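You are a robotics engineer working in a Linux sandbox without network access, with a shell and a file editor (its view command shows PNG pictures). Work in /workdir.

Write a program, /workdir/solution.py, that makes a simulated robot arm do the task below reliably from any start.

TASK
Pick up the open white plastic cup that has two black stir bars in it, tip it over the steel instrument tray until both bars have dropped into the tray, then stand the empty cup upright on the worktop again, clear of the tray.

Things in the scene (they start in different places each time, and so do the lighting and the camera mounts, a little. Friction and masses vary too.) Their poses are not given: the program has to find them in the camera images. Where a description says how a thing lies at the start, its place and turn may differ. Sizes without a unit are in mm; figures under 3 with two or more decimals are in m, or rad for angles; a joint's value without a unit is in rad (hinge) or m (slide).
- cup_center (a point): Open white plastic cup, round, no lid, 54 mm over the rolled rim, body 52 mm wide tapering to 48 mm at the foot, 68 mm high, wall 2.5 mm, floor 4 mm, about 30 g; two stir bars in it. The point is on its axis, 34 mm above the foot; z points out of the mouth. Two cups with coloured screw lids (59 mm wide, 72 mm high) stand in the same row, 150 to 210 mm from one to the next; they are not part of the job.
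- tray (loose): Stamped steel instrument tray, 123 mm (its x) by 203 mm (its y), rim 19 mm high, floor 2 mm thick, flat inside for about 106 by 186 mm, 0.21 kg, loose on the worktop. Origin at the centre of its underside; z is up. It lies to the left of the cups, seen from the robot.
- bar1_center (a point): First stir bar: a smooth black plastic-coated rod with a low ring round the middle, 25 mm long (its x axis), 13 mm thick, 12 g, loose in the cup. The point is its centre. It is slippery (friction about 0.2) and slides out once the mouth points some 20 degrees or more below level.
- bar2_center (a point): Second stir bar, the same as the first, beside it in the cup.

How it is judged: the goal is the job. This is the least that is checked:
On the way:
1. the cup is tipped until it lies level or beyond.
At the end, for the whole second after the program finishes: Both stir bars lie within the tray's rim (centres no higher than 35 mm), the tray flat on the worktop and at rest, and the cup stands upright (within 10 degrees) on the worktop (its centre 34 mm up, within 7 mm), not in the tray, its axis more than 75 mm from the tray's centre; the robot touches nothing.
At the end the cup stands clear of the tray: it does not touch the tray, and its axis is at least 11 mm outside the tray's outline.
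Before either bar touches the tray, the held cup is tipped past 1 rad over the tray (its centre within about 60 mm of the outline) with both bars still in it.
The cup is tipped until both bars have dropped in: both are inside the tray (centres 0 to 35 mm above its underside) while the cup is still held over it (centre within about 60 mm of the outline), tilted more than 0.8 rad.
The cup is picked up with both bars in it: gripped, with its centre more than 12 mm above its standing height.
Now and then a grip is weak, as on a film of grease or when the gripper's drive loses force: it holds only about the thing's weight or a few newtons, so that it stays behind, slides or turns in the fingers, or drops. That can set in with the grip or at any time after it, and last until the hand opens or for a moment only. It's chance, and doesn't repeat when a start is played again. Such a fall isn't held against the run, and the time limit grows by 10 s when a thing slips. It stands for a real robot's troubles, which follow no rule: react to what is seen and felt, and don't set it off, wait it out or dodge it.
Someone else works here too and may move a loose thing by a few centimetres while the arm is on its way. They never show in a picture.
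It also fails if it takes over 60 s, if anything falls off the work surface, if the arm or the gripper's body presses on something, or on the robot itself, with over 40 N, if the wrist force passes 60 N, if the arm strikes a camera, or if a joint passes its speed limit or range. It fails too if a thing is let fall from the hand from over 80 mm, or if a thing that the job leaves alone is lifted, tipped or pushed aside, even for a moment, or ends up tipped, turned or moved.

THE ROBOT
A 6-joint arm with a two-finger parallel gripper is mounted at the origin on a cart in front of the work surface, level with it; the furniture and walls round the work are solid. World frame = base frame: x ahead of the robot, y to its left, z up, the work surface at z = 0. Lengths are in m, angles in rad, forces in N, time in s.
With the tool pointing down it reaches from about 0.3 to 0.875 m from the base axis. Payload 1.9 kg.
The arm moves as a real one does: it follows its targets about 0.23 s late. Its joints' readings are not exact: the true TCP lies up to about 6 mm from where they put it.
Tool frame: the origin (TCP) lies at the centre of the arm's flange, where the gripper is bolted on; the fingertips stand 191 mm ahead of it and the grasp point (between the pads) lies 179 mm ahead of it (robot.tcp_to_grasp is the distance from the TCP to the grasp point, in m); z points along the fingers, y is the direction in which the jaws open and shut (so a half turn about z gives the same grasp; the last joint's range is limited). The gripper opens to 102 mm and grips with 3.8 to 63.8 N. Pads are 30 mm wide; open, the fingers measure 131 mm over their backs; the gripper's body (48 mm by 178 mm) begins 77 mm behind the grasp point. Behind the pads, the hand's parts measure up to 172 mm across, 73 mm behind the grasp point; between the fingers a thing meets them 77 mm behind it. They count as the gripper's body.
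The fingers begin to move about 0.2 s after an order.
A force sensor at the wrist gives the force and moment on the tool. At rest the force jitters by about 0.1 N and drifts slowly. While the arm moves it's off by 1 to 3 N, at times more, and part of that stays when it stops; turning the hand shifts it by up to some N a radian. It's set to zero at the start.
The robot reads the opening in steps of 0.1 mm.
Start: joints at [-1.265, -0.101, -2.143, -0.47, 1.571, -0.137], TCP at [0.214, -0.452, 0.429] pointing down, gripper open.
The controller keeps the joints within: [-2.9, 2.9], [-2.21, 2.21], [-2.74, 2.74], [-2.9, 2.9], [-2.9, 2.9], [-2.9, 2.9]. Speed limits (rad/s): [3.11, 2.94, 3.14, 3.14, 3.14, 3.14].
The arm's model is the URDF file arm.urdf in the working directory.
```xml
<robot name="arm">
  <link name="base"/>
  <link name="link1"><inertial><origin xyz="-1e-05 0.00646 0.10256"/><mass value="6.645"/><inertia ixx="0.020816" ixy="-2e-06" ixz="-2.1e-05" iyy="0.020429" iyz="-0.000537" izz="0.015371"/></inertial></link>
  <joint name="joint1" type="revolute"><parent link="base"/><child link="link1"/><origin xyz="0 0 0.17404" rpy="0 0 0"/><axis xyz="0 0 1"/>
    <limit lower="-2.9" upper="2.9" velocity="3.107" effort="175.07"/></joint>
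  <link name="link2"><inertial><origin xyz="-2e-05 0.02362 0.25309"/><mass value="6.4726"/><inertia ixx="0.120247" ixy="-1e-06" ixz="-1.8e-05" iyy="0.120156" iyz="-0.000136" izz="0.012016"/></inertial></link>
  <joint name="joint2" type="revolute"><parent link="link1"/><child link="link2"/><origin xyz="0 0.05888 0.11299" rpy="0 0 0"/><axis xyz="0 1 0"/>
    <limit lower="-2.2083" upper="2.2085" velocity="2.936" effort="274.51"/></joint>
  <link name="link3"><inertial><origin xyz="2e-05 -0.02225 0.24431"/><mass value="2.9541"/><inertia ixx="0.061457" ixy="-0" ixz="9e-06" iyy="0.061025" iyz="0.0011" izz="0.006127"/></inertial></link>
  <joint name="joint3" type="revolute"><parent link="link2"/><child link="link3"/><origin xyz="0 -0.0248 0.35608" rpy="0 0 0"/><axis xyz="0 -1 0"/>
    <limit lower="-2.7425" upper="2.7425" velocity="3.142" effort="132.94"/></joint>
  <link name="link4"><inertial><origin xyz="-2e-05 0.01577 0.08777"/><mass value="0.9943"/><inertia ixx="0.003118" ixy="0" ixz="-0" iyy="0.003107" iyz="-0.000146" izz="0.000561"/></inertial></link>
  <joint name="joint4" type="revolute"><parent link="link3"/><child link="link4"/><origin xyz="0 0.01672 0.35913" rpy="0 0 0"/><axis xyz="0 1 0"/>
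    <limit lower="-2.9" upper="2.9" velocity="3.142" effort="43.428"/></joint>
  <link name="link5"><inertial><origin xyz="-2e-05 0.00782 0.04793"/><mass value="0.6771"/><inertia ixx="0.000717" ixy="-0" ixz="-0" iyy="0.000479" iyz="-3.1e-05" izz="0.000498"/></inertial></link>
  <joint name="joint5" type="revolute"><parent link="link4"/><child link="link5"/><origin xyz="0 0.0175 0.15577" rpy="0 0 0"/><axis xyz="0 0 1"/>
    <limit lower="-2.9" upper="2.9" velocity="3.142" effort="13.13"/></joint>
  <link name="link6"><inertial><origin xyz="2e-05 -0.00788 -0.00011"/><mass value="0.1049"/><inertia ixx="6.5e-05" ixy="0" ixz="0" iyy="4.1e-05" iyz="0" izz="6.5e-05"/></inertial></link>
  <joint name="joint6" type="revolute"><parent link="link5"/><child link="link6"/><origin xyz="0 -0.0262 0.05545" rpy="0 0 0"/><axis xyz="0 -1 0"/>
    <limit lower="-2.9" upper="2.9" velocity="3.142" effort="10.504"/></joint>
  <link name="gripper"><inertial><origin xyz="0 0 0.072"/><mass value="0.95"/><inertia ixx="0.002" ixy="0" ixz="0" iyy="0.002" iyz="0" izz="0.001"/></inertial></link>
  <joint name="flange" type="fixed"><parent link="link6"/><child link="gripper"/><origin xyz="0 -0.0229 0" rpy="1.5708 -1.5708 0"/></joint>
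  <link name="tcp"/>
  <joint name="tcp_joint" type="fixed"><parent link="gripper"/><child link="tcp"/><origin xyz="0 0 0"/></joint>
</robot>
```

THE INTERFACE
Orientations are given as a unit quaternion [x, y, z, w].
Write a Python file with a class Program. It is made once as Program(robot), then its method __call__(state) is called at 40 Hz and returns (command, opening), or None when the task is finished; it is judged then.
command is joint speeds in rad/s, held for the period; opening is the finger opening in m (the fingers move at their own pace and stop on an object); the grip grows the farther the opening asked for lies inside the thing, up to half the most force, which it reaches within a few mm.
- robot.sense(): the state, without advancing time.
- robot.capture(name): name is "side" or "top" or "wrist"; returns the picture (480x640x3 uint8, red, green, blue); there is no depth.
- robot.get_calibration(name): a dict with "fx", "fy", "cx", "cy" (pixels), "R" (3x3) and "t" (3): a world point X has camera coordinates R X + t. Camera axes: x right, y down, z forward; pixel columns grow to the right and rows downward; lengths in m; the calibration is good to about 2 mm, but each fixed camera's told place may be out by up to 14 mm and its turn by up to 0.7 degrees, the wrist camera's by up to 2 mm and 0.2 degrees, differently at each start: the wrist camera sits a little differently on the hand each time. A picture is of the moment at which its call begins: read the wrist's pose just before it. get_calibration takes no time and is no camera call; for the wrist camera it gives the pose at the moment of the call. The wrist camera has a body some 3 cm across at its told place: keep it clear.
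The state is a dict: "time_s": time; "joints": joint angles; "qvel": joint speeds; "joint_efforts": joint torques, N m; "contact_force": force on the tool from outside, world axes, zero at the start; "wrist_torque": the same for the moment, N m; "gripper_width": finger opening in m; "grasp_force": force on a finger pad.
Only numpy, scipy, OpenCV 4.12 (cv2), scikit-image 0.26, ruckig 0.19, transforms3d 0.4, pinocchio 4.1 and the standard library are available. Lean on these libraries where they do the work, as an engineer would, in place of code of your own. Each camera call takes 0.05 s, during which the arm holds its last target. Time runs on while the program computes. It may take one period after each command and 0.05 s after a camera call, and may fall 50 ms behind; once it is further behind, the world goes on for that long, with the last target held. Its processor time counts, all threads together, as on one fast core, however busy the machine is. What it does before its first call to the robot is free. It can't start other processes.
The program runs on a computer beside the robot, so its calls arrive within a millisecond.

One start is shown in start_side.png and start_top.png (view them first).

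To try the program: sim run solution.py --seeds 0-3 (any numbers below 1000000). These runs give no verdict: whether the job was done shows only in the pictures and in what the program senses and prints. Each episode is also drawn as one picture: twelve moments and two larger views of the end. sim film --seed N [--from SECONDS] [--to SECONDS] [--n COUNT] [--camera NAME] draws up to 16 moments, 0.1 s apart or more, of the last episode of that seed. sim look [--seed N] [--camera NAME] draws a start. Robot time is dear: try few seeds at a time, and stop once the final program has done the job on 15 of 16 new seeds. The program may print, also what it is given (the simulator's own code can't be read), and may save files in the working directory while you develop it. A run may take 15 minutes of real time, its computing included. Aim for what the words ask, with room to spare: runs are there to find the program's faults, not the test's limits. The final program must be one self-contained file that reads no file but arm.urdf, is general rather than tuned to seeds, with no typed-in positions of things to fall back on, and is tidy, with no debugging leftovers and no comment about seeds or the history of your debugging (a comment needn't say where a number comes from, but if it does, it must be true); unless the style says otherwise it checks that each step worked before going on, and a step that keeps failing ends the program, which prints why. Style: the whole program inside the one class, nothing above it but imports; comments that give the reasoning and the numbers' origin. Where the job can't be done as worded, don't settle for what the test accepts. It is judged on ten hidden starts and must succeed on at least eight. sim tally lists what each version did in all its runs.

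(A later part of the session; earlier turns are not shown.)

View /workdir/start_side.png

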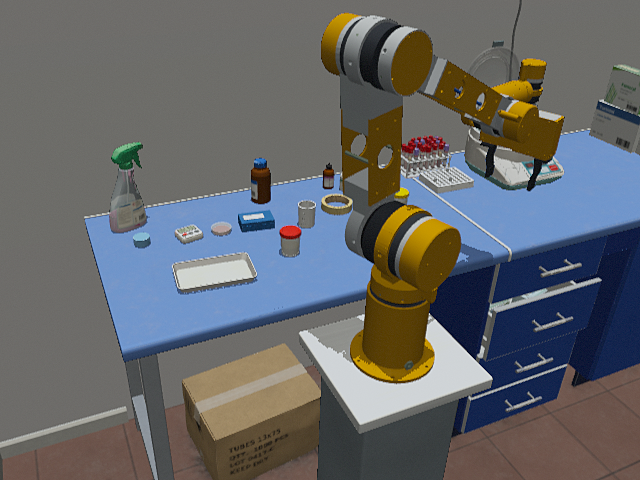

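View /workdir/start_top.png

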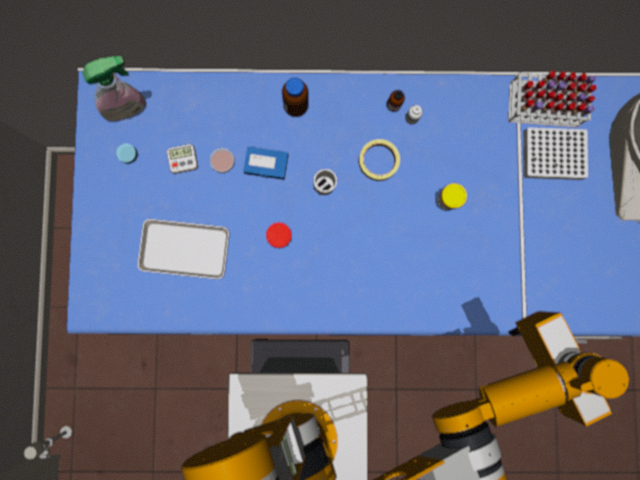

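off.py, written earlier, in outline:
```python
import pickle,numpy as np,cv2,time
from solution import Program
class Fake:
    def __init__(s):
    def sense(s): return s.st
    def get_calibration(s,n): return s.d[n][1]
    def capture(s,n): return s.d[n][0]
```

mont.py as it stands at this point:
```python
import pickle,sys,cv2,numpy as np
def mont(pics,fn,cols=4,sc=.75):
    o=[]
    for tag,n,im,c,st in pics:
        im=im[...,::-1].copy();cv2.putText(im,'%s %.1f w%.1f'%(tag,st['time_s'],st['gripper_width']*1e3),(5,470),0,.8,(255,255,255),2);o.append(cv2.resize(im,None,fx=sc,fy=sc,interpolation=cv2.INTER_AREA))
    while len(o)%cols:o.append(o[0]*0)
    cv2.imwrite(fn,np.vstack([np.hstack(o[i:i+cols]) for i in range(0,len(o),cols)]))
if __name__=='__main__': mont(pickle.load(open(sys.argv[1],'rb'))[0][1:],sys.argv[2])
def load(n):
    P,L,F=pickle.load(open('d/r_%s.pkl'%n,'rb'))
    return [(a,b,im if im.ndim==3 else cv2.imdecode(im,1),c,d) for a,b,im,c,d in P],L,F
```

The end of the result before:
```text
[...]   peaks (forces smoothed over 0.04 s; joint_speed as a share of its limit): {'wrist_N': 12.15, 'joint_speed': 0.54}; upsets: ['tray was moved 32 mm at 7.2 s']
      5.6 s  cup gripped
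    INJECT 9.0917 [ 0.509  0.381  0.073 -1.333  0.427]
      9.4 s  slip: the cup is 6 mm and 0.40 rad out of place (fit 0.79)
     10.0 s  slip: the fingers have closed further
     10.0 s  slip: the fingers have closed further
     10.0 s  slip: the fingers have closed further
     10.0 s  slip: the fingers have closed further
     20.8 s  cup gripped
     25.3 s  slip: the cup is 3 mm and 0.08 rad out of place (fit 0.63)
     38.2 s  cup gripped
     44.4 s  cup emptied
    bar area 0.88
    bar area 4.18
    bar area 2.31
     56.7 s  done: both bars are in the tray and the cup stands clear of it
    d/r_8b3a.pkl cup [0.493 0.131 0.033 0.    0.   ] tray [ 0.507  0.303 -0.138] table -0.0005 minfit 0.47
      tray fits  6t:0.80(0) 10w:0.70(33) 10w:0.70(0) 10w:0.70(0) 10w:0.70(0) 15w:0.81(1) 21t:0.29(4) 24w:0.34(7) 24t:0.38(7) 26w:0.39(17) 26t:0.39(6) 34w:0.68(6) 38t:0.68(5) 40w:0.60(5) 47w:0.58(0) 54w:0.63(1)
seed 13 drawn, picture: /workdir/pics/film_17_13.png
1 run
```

```bash
cd /workdir; cat > show.py <<'E'
import sys
from off import *
from mont import *
P,L,F=load(sys.argv[1]);t0,t1=map(float,sys.argv[2:4]); out=sys.argv[4] if len(sys.argv)>4 else 'm1.png'
r=Fake();p=Program(r);Q={}
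for f in F:
    if not t0<=f[1]<=t1: continue
    tag,n,im,c,st=P[f[0]]
    if f[2]=='check_grip' and f[0]%3 and f[5]>.55: continue
    print(f[0],'%.2f'%f[1],n,f[2],f[3],f[4],'%.2f'%f[5],st['gripper_width'])
    if n=='top': continue
    r.d[n]=(im,c);r.st=st;v=p.view(n);I=Q.setdefault(f[0],im.copy());x=f[4]
    if len(x)==3:o=p.tray_outline(x[None])
    elif len(x)==5:o=p.cup_outline(v.eye,x[None,:3],p.cup_axis(x)[None])
    else:
        pt,ax=p.hand_frame(st['joints']);o=p.cup_outline(v.eye,(pt+ax@x[:3])[None],(np.sin(x[3])*ax[:,0]-np.cos(x[3])*ax[:,2])[None])
    draw(p,I,v,o,(255,0,0) if f[5]<.45 else (0,255,0))
mont([(P[i][0]+str(i),0,Q[i],0,P[i][4]) for i in sorted(Q)][:20],out)
E
python show.py 614a 6 12 m1.png; echo; python show.py 00d6 11.8 33 m2.png; echo;  python show.py 8b3a 9 27 m3.png
```

View /workdir/m1.png

View /workdir/m2.png

View /workdir/m3.png

```text
9 6.46 wrist check_grip fit_grip [-0.0083 -0.002   0.0066  0.9715] 0.75 0.049617
11 6.96 wrist check_grip fit_grip [-0.014  -0.002   0.019   0.6895] 0.35 0.055611
12 9.58 wrist look_at_tray measure_tray [ 0.4357  0.1673 -0.15  ] 0.24 0.078033
13 9.58 top look_at_tray measure_tray [ 0.4298  0.1703 -0.094 ] 0.81 0.078033
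14 9.58 wrist find_cup fit_cup [ 0.3792 -0.0708  0.0322  0.      0.    ] 0.24 0.078033
14 9.58 wrist find_cup fit_cup [ 0.5082 -0.0318  0.0322  0.      0.    ] 0.42 0.078033
14 9.58 wrist find_cup fit_cup [ 0.3882 -0.0746  0.0242  2.6494  1.5708] 0.73 0.078033

33 12.18 wrist check_grip fit_grip [-0.0109  0.0004  0.011   1.066 ] 0.28 0.05661
34 15.20 wrist look_at_tray measure_tray [ 0.4898  0.1668 -0.3   ] 0.65 0.078033
35 15.20 wrist find_cup fit_cup [0.4676 0.137  0.0335 0.     0.    ] 0.22 0.078033
35 15.20 wrist find_cup fit_cup [0.4722 0.2316 0.0335 0.     0.    ] 0.24 0.078033
35 15.20 wrist find_cup fit_cup [0.4781 0.1419 0.0235 1.0894 1.5708] 0.73 0.078033
36 17.39 wrist measure_cup fit_cup [0.477  0.1411 0.0235 1.1544 1.5708] 0.56 0.078033
36 17.39 wrist measure_cup fit_cup [0.4766 0.14   0.0216 1.1544 1.5708] 0.57 0.078033
37 18.44 wrist measure_cup fit_cup [0.474  0.1404 0.0216 1.1388 1.5708] 0.58 0.078033
37 18.44 wrist measure_cup fit_cup [0.474  0.1407 0.0219 1.1388 1.5708] 0.58 0.078033
38 20.19 wrist pick fit_grip [-0.0043 -0.001   0.003   1.0638] 0.51 0.052947
39 20.42 wrist check_grip fit_grip [-0.0043 -0.001   0.003   1.0638] 0.50 0.052947
40 20.82 wrist rescue fit_grip [-0.0015  0.0021  0.0371  0.5388] 0.52 0.052836
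41 20.82 wrist look_at_tray measure_tray [ 0.4923  0.1788 -0.306 ] 0.42 0.052836
42 20.82 top look_at_tray measure_tray [ 0.5308  0.1563 -0.763 ] 0.29 0.052836
43 21.24 wrist check_grip fit_grip [-0.0022  0.0021  0.0383  0.5388] 0.51 0.052836
44 21.49 wrist check_grip fit_grip [-0.0022  0.0021  0.0377  0.5478] 0.51 0.052836
45 21.74 wrist check_grip fit_grip [-0.0016  0.0021  0.038   0.5298] 0.51 0.052836
46 21.99 wrist check_grip fit_grip [-0.0049  0.0021  0.0396  0.5388] 0.49 0.052836
47 22.24 wrist check_grip fit_grip [-0.0025  0.0021  0.0356  0.5388] 0.49 0.052836
48 22.49 wrist check_grip fit_grip [0.0003 0.0021 0.0346 0.5013] 0.47 0.052836
49 22.74 wrist check_grip fit_grip [-0.0018  0.0021  0.0323  0.5118] 0.50 0.052836
50 23.29 wrist rescue fit_grip [0.0006 0.0005 0.0336 0.5298] 0.48 0.052836
51 23.29 wrist look_at_tray measure_tray [ 0.4958  0.1803 -0.313 ] 0.64 0.052836
52 23.63 wrist check_grip fit_grip [-0.      0.0005  0.0321  0.5208] 0.48 0.052836
53 23.88 wrist check_grip fit_grip [-0.0037  0.0005  0.0379  0.5298] 0.49 0.052836
54 24.13 wrist check_grip fit_grip [-0.001   0.0005  0.034   0.5208] 0.49 0.052836
55 24.38 wrist check_grip fit_grip [-0.0049  0.0005  0.0401  0.5298] 0.49 0.052836
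56 24.93 wrist rescue fit_grip [-0.004  -0.0031  0.0033  1.0263] 0.54 0.052836
57 24.93 wrist look_at_tray measure_tray [ 0.4948  0.1832 -0.319 ] 0.57 0.052836
58 25.32 wrist check_grip fit_grip [-0.0043 -0.0031  0.0036  1.0263] 0.55 0.052836
59 25.57 wrist check_grip fit_grip [-0.0043 -0.0031  0.0027  1.0443] 0.51 0.052836
60 25.82 wrist check_grip fit_grip [-0.0037 -0.0031  0.003   1.0263] 0.55 0.052836
61 26.07 wrist check_grip fit_grip [-0.0053 -0.0031  0.003   1.0638] 0.53 0.052836
62 26.32 wrist check_grip fit_grip [-0.0049 -0.0031  0.0036  1.0443] 0.48 0.052836
63 26.57 wrist check_grip fit_grip [-0.0049 -0.0031  0.003   1.0533] 0.49 0.052836
64 31.52 wrist look_at_tray measure_tray [ 0.4934  0.1778 -0.307 ] 0.71 0.078033
65 31.52 wrist find_cup fit_cup [0.4829 0.1199 0.0299 0.     0.    ] 0.75 0.078033

21 10.02 wrist rescue fit_grip [ 0.0051 -0.0007  0.0472  0.4105] 0.68 0.042402
22 10.02 wrist look_at_tray measure_tray [ 0.5059  0.3018 -0.138 ] 0.70 0.042402
23 10.02 wrist rescue fit_grip [ 0.0054 -0.001   0.0453  0.4105] 0.67 0.042402
24 10.02 wrist look_at_tray measure_tray [ 0.5059  0.3018 -0.144 ] 0.70 0.042402
25 10.02 wrist rescue fit_grip [ 0.0057 -0.001   0.0453  0.4015] 0.67 0.042402
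26 10.02 wrist look_at_tray measure_tray [ 0.5059  0.3018 -0.144 ] 0.70 0.042402
27 10.02 wrist rescue fit_grip [ 0.006  -0.001   0.0468  0.364 ] 0.69 0.042402
28 10.02 wrist look_at_tray measure_tray [ 0.5059  0.3018 -0.138 ] 0.70 0.042402
29 14.77 wrist look_at_tray measure_tray [ 0.5069  0.3013 -0.132 ] 0.81 0.078033
30 14.77 wrist find_cup fit_cup [0.508  0.356  0.0356 0.     0.    ] 0.74 0.078033
31 17.94 wrist measure_cup fit_cup [0.508  0.3608 0.0356 0.     0.    ] 0.52 0.078033
31 17.94 wrist measure_cup fit_cup [0.5095 0.3552 0.0428 0.     0.    ] 0.56 0.078033
32 18.97 wrist measure_cup fit_cup [0.5087 0.3563 0.0428 0.     0.    ] 0.49 0.078033
32 18.97 wrist measure_cup fit_cup [0.5083 0.357  0.0418 0.     0.    ] 0.50 0.078033
33 20.82 wrist pick fit_grip [-0.003   0.      0.0203  0.559 ] 0.83 0.053058
34 20.82 top pour measure_tray [ 0.5035  0.3033 -0.119 ] 0.29 0.053058
36 21.34 wrist check_grip fit_grip [-0.003   0.      0.0203  0.559 ] 0.83 0.053058
39 22.09 wrist check_grip fit_grip [-0.0027  0.      0.0203  0.55  ] 0.83 0.053058
42 22.84 wrist check_grip fit_grip [-0.003   0.      0.0203  0.55  ] 0.74 0.053058
45 23.59 wrist check_grip fit_grip [-0.0039  0.      0.0128  0.634 ] 0.47 0.053058
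46 23.84 wrist check_grip fit_grip [-0.0042  0.      0.0178  0.6145] 0.49 0.053058
47 24.09 wrist check_grip fit_grip [-0.0039  0.      0.0181  0.6055] 0.49 0.053058
48 24.29 wrist look_at_tray measure_tray [ 0.5074  0.3083 -0.125 ] 0.34 0.053058
49 24.29 top look_at_tray measure_tray [ 0.5019  0.2968 -0.088 ] 0.38 0.053058
50 24.57 wrist check_grip fit_grip [-0.003   0.      0.0184  0.5695] 0.48 0.053058
51 24.82 wrist check_grip fit_grip [-0.0029  0.      0.0184  0.568 ] 0.52 0.053058
54 25.89 wrist rescue fit_grip [ 0.0033 -0.0004  0.0187  0.334 ] 0.62 0.053058
55 25.89 wrist look_at_tray measure_tray [ 0.5049  0.3133 -0.132 ] 0.39 0.053058
56 25.89 top look_at_tray measure_tray [ 0.5014  0.3028 -0.126 ] 0.39 0.053058
57 26.30 wrist check_grip fit_grip [ 0.0039 -0.0004  0.0185  0.334 ] 0.62 0.053058
```

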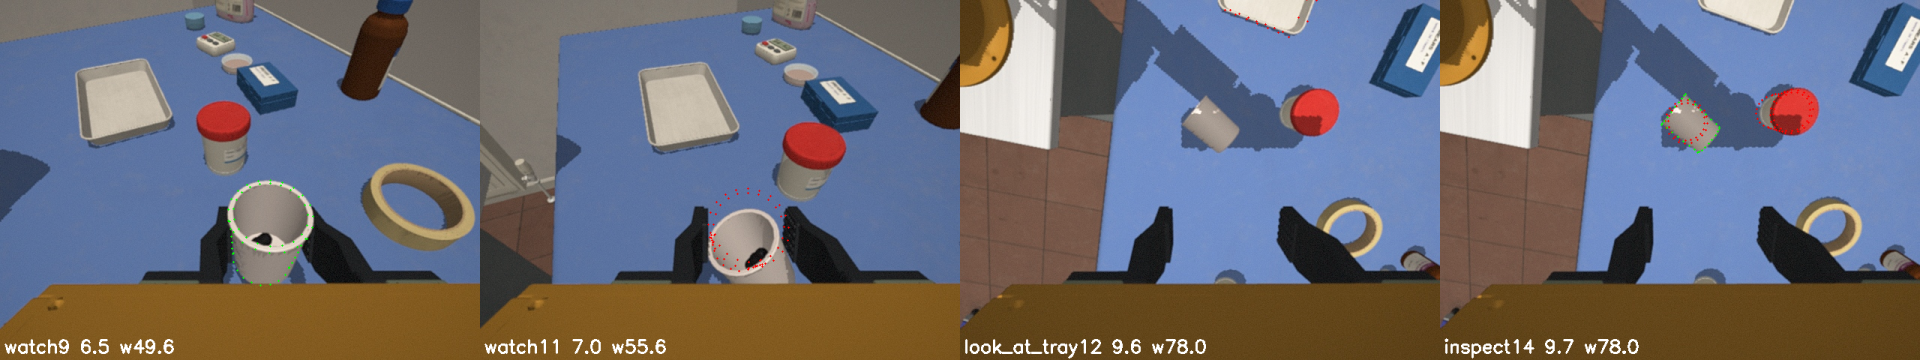

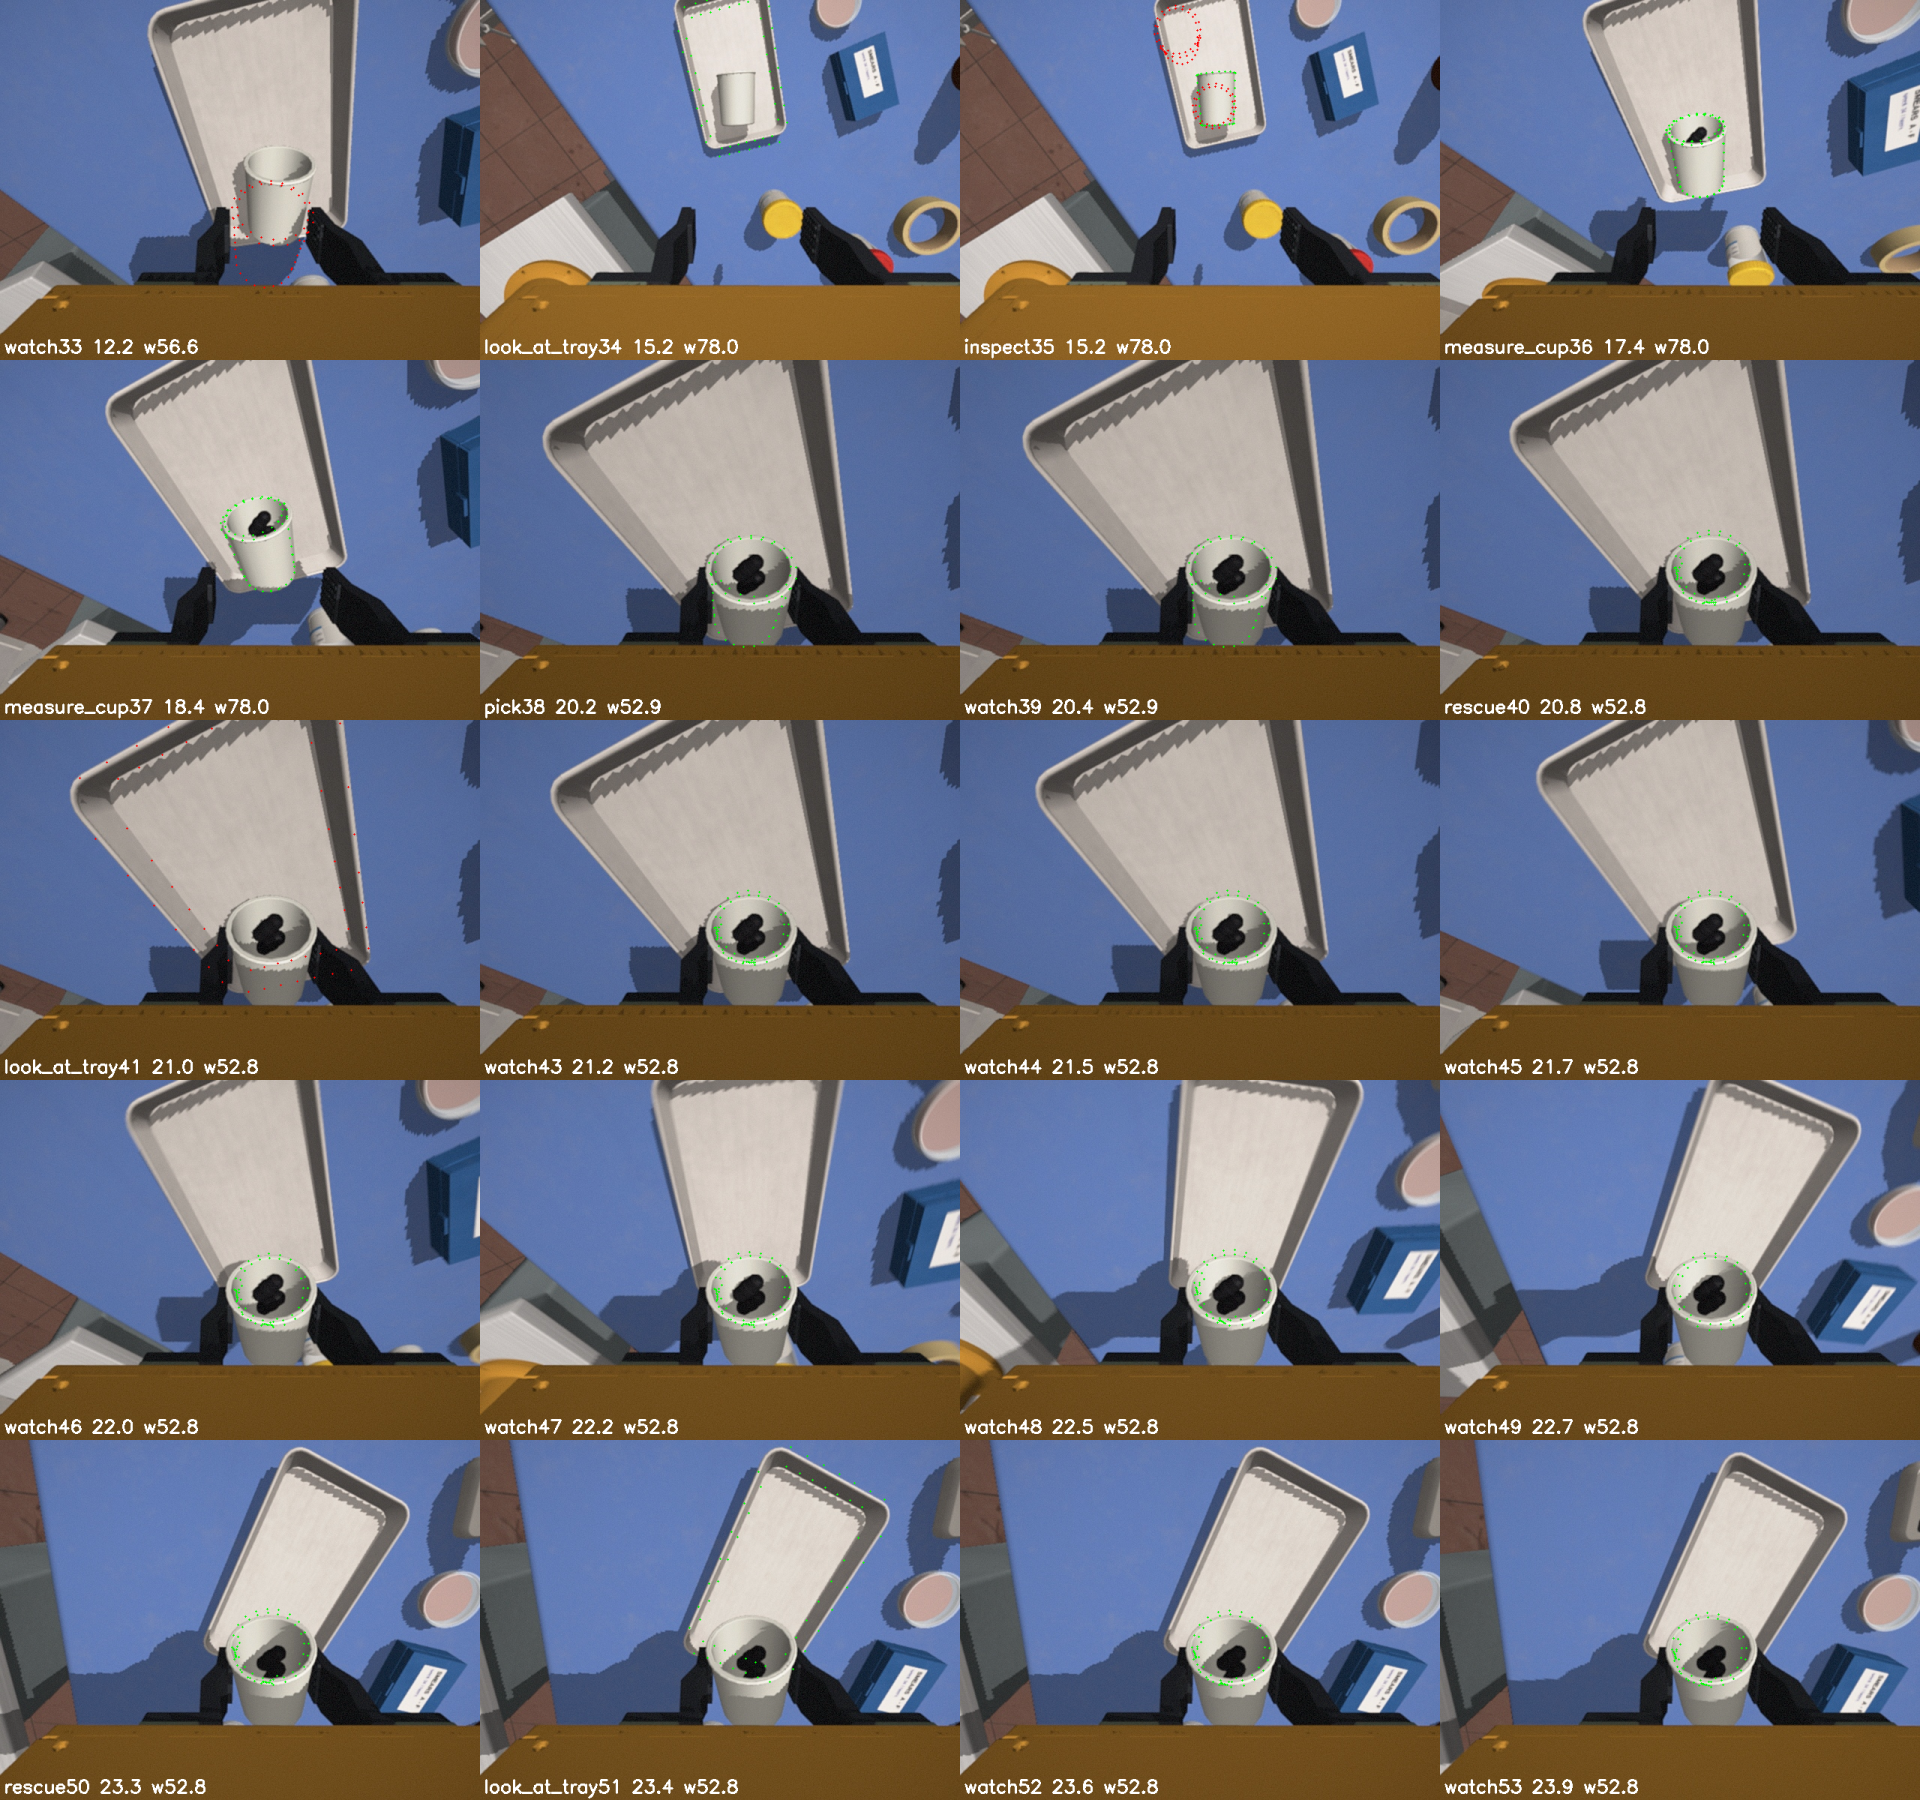

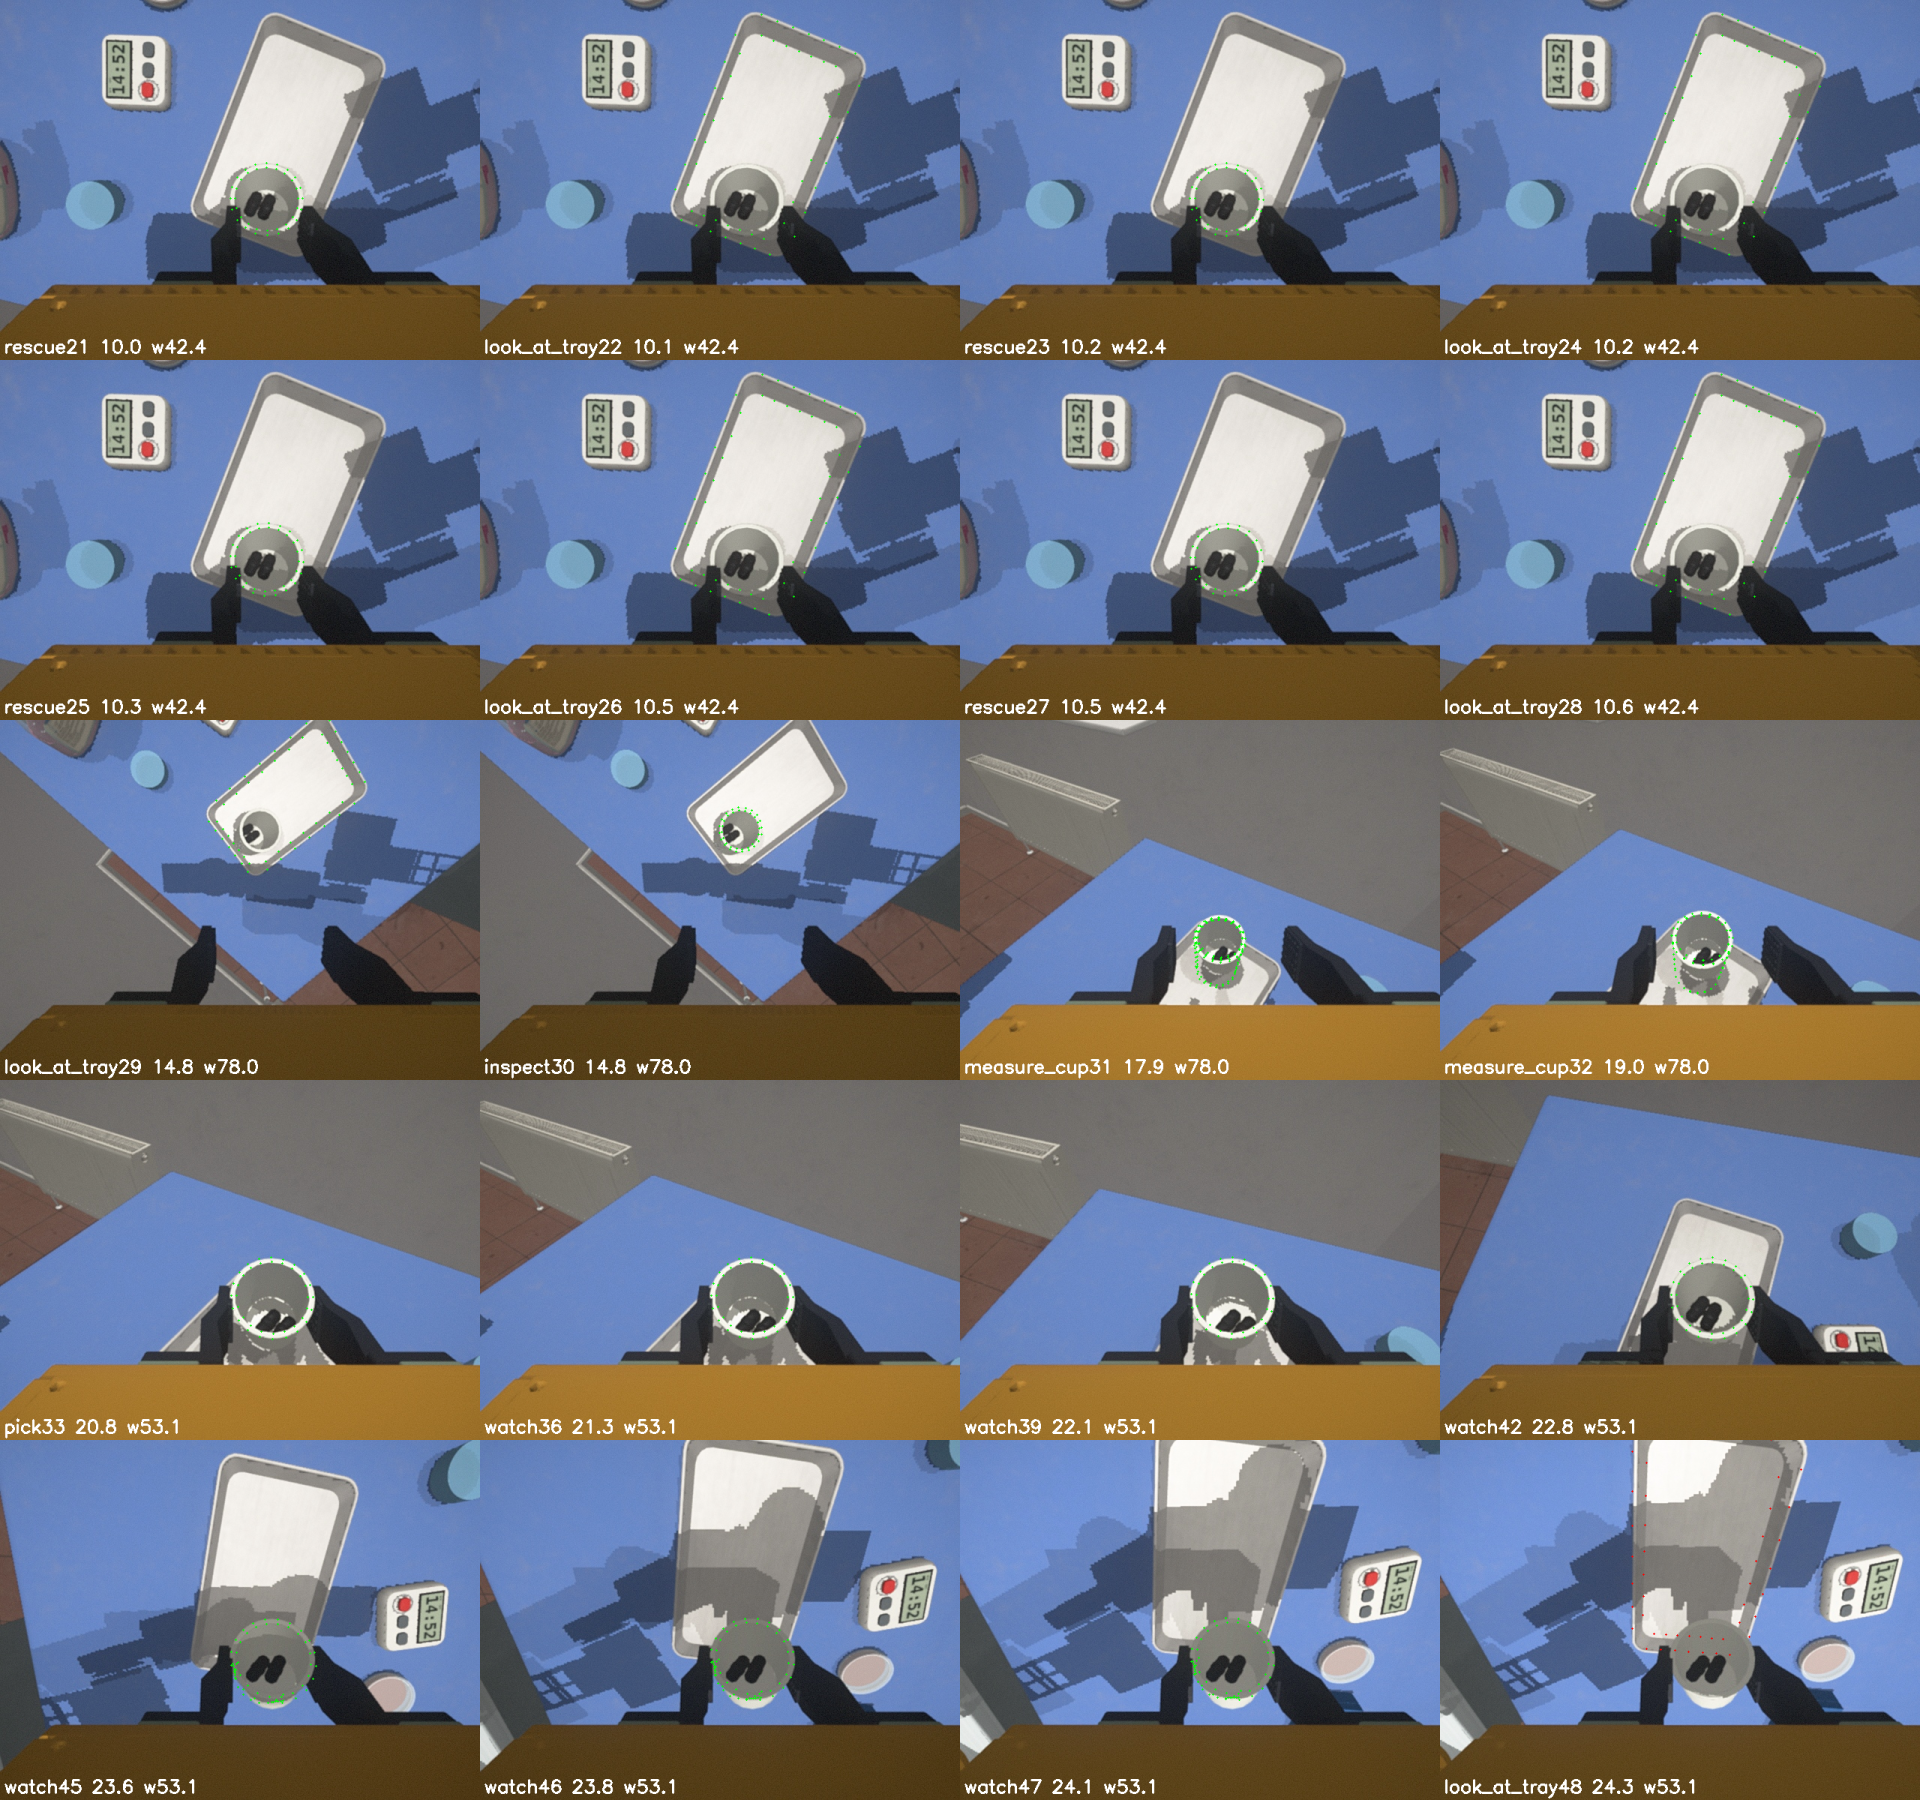

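```bash
cd /workdir; python - <<'E'
from mont import *
o=[]
for n in ('8b3a','4ac8','8cd1','04a0'):
    P,L,F=load(n); o+=[p for p in P if p[0]=='count_bars']
mont(o,'m1.png',3,.9)
E
```

View /workdir/m1.png

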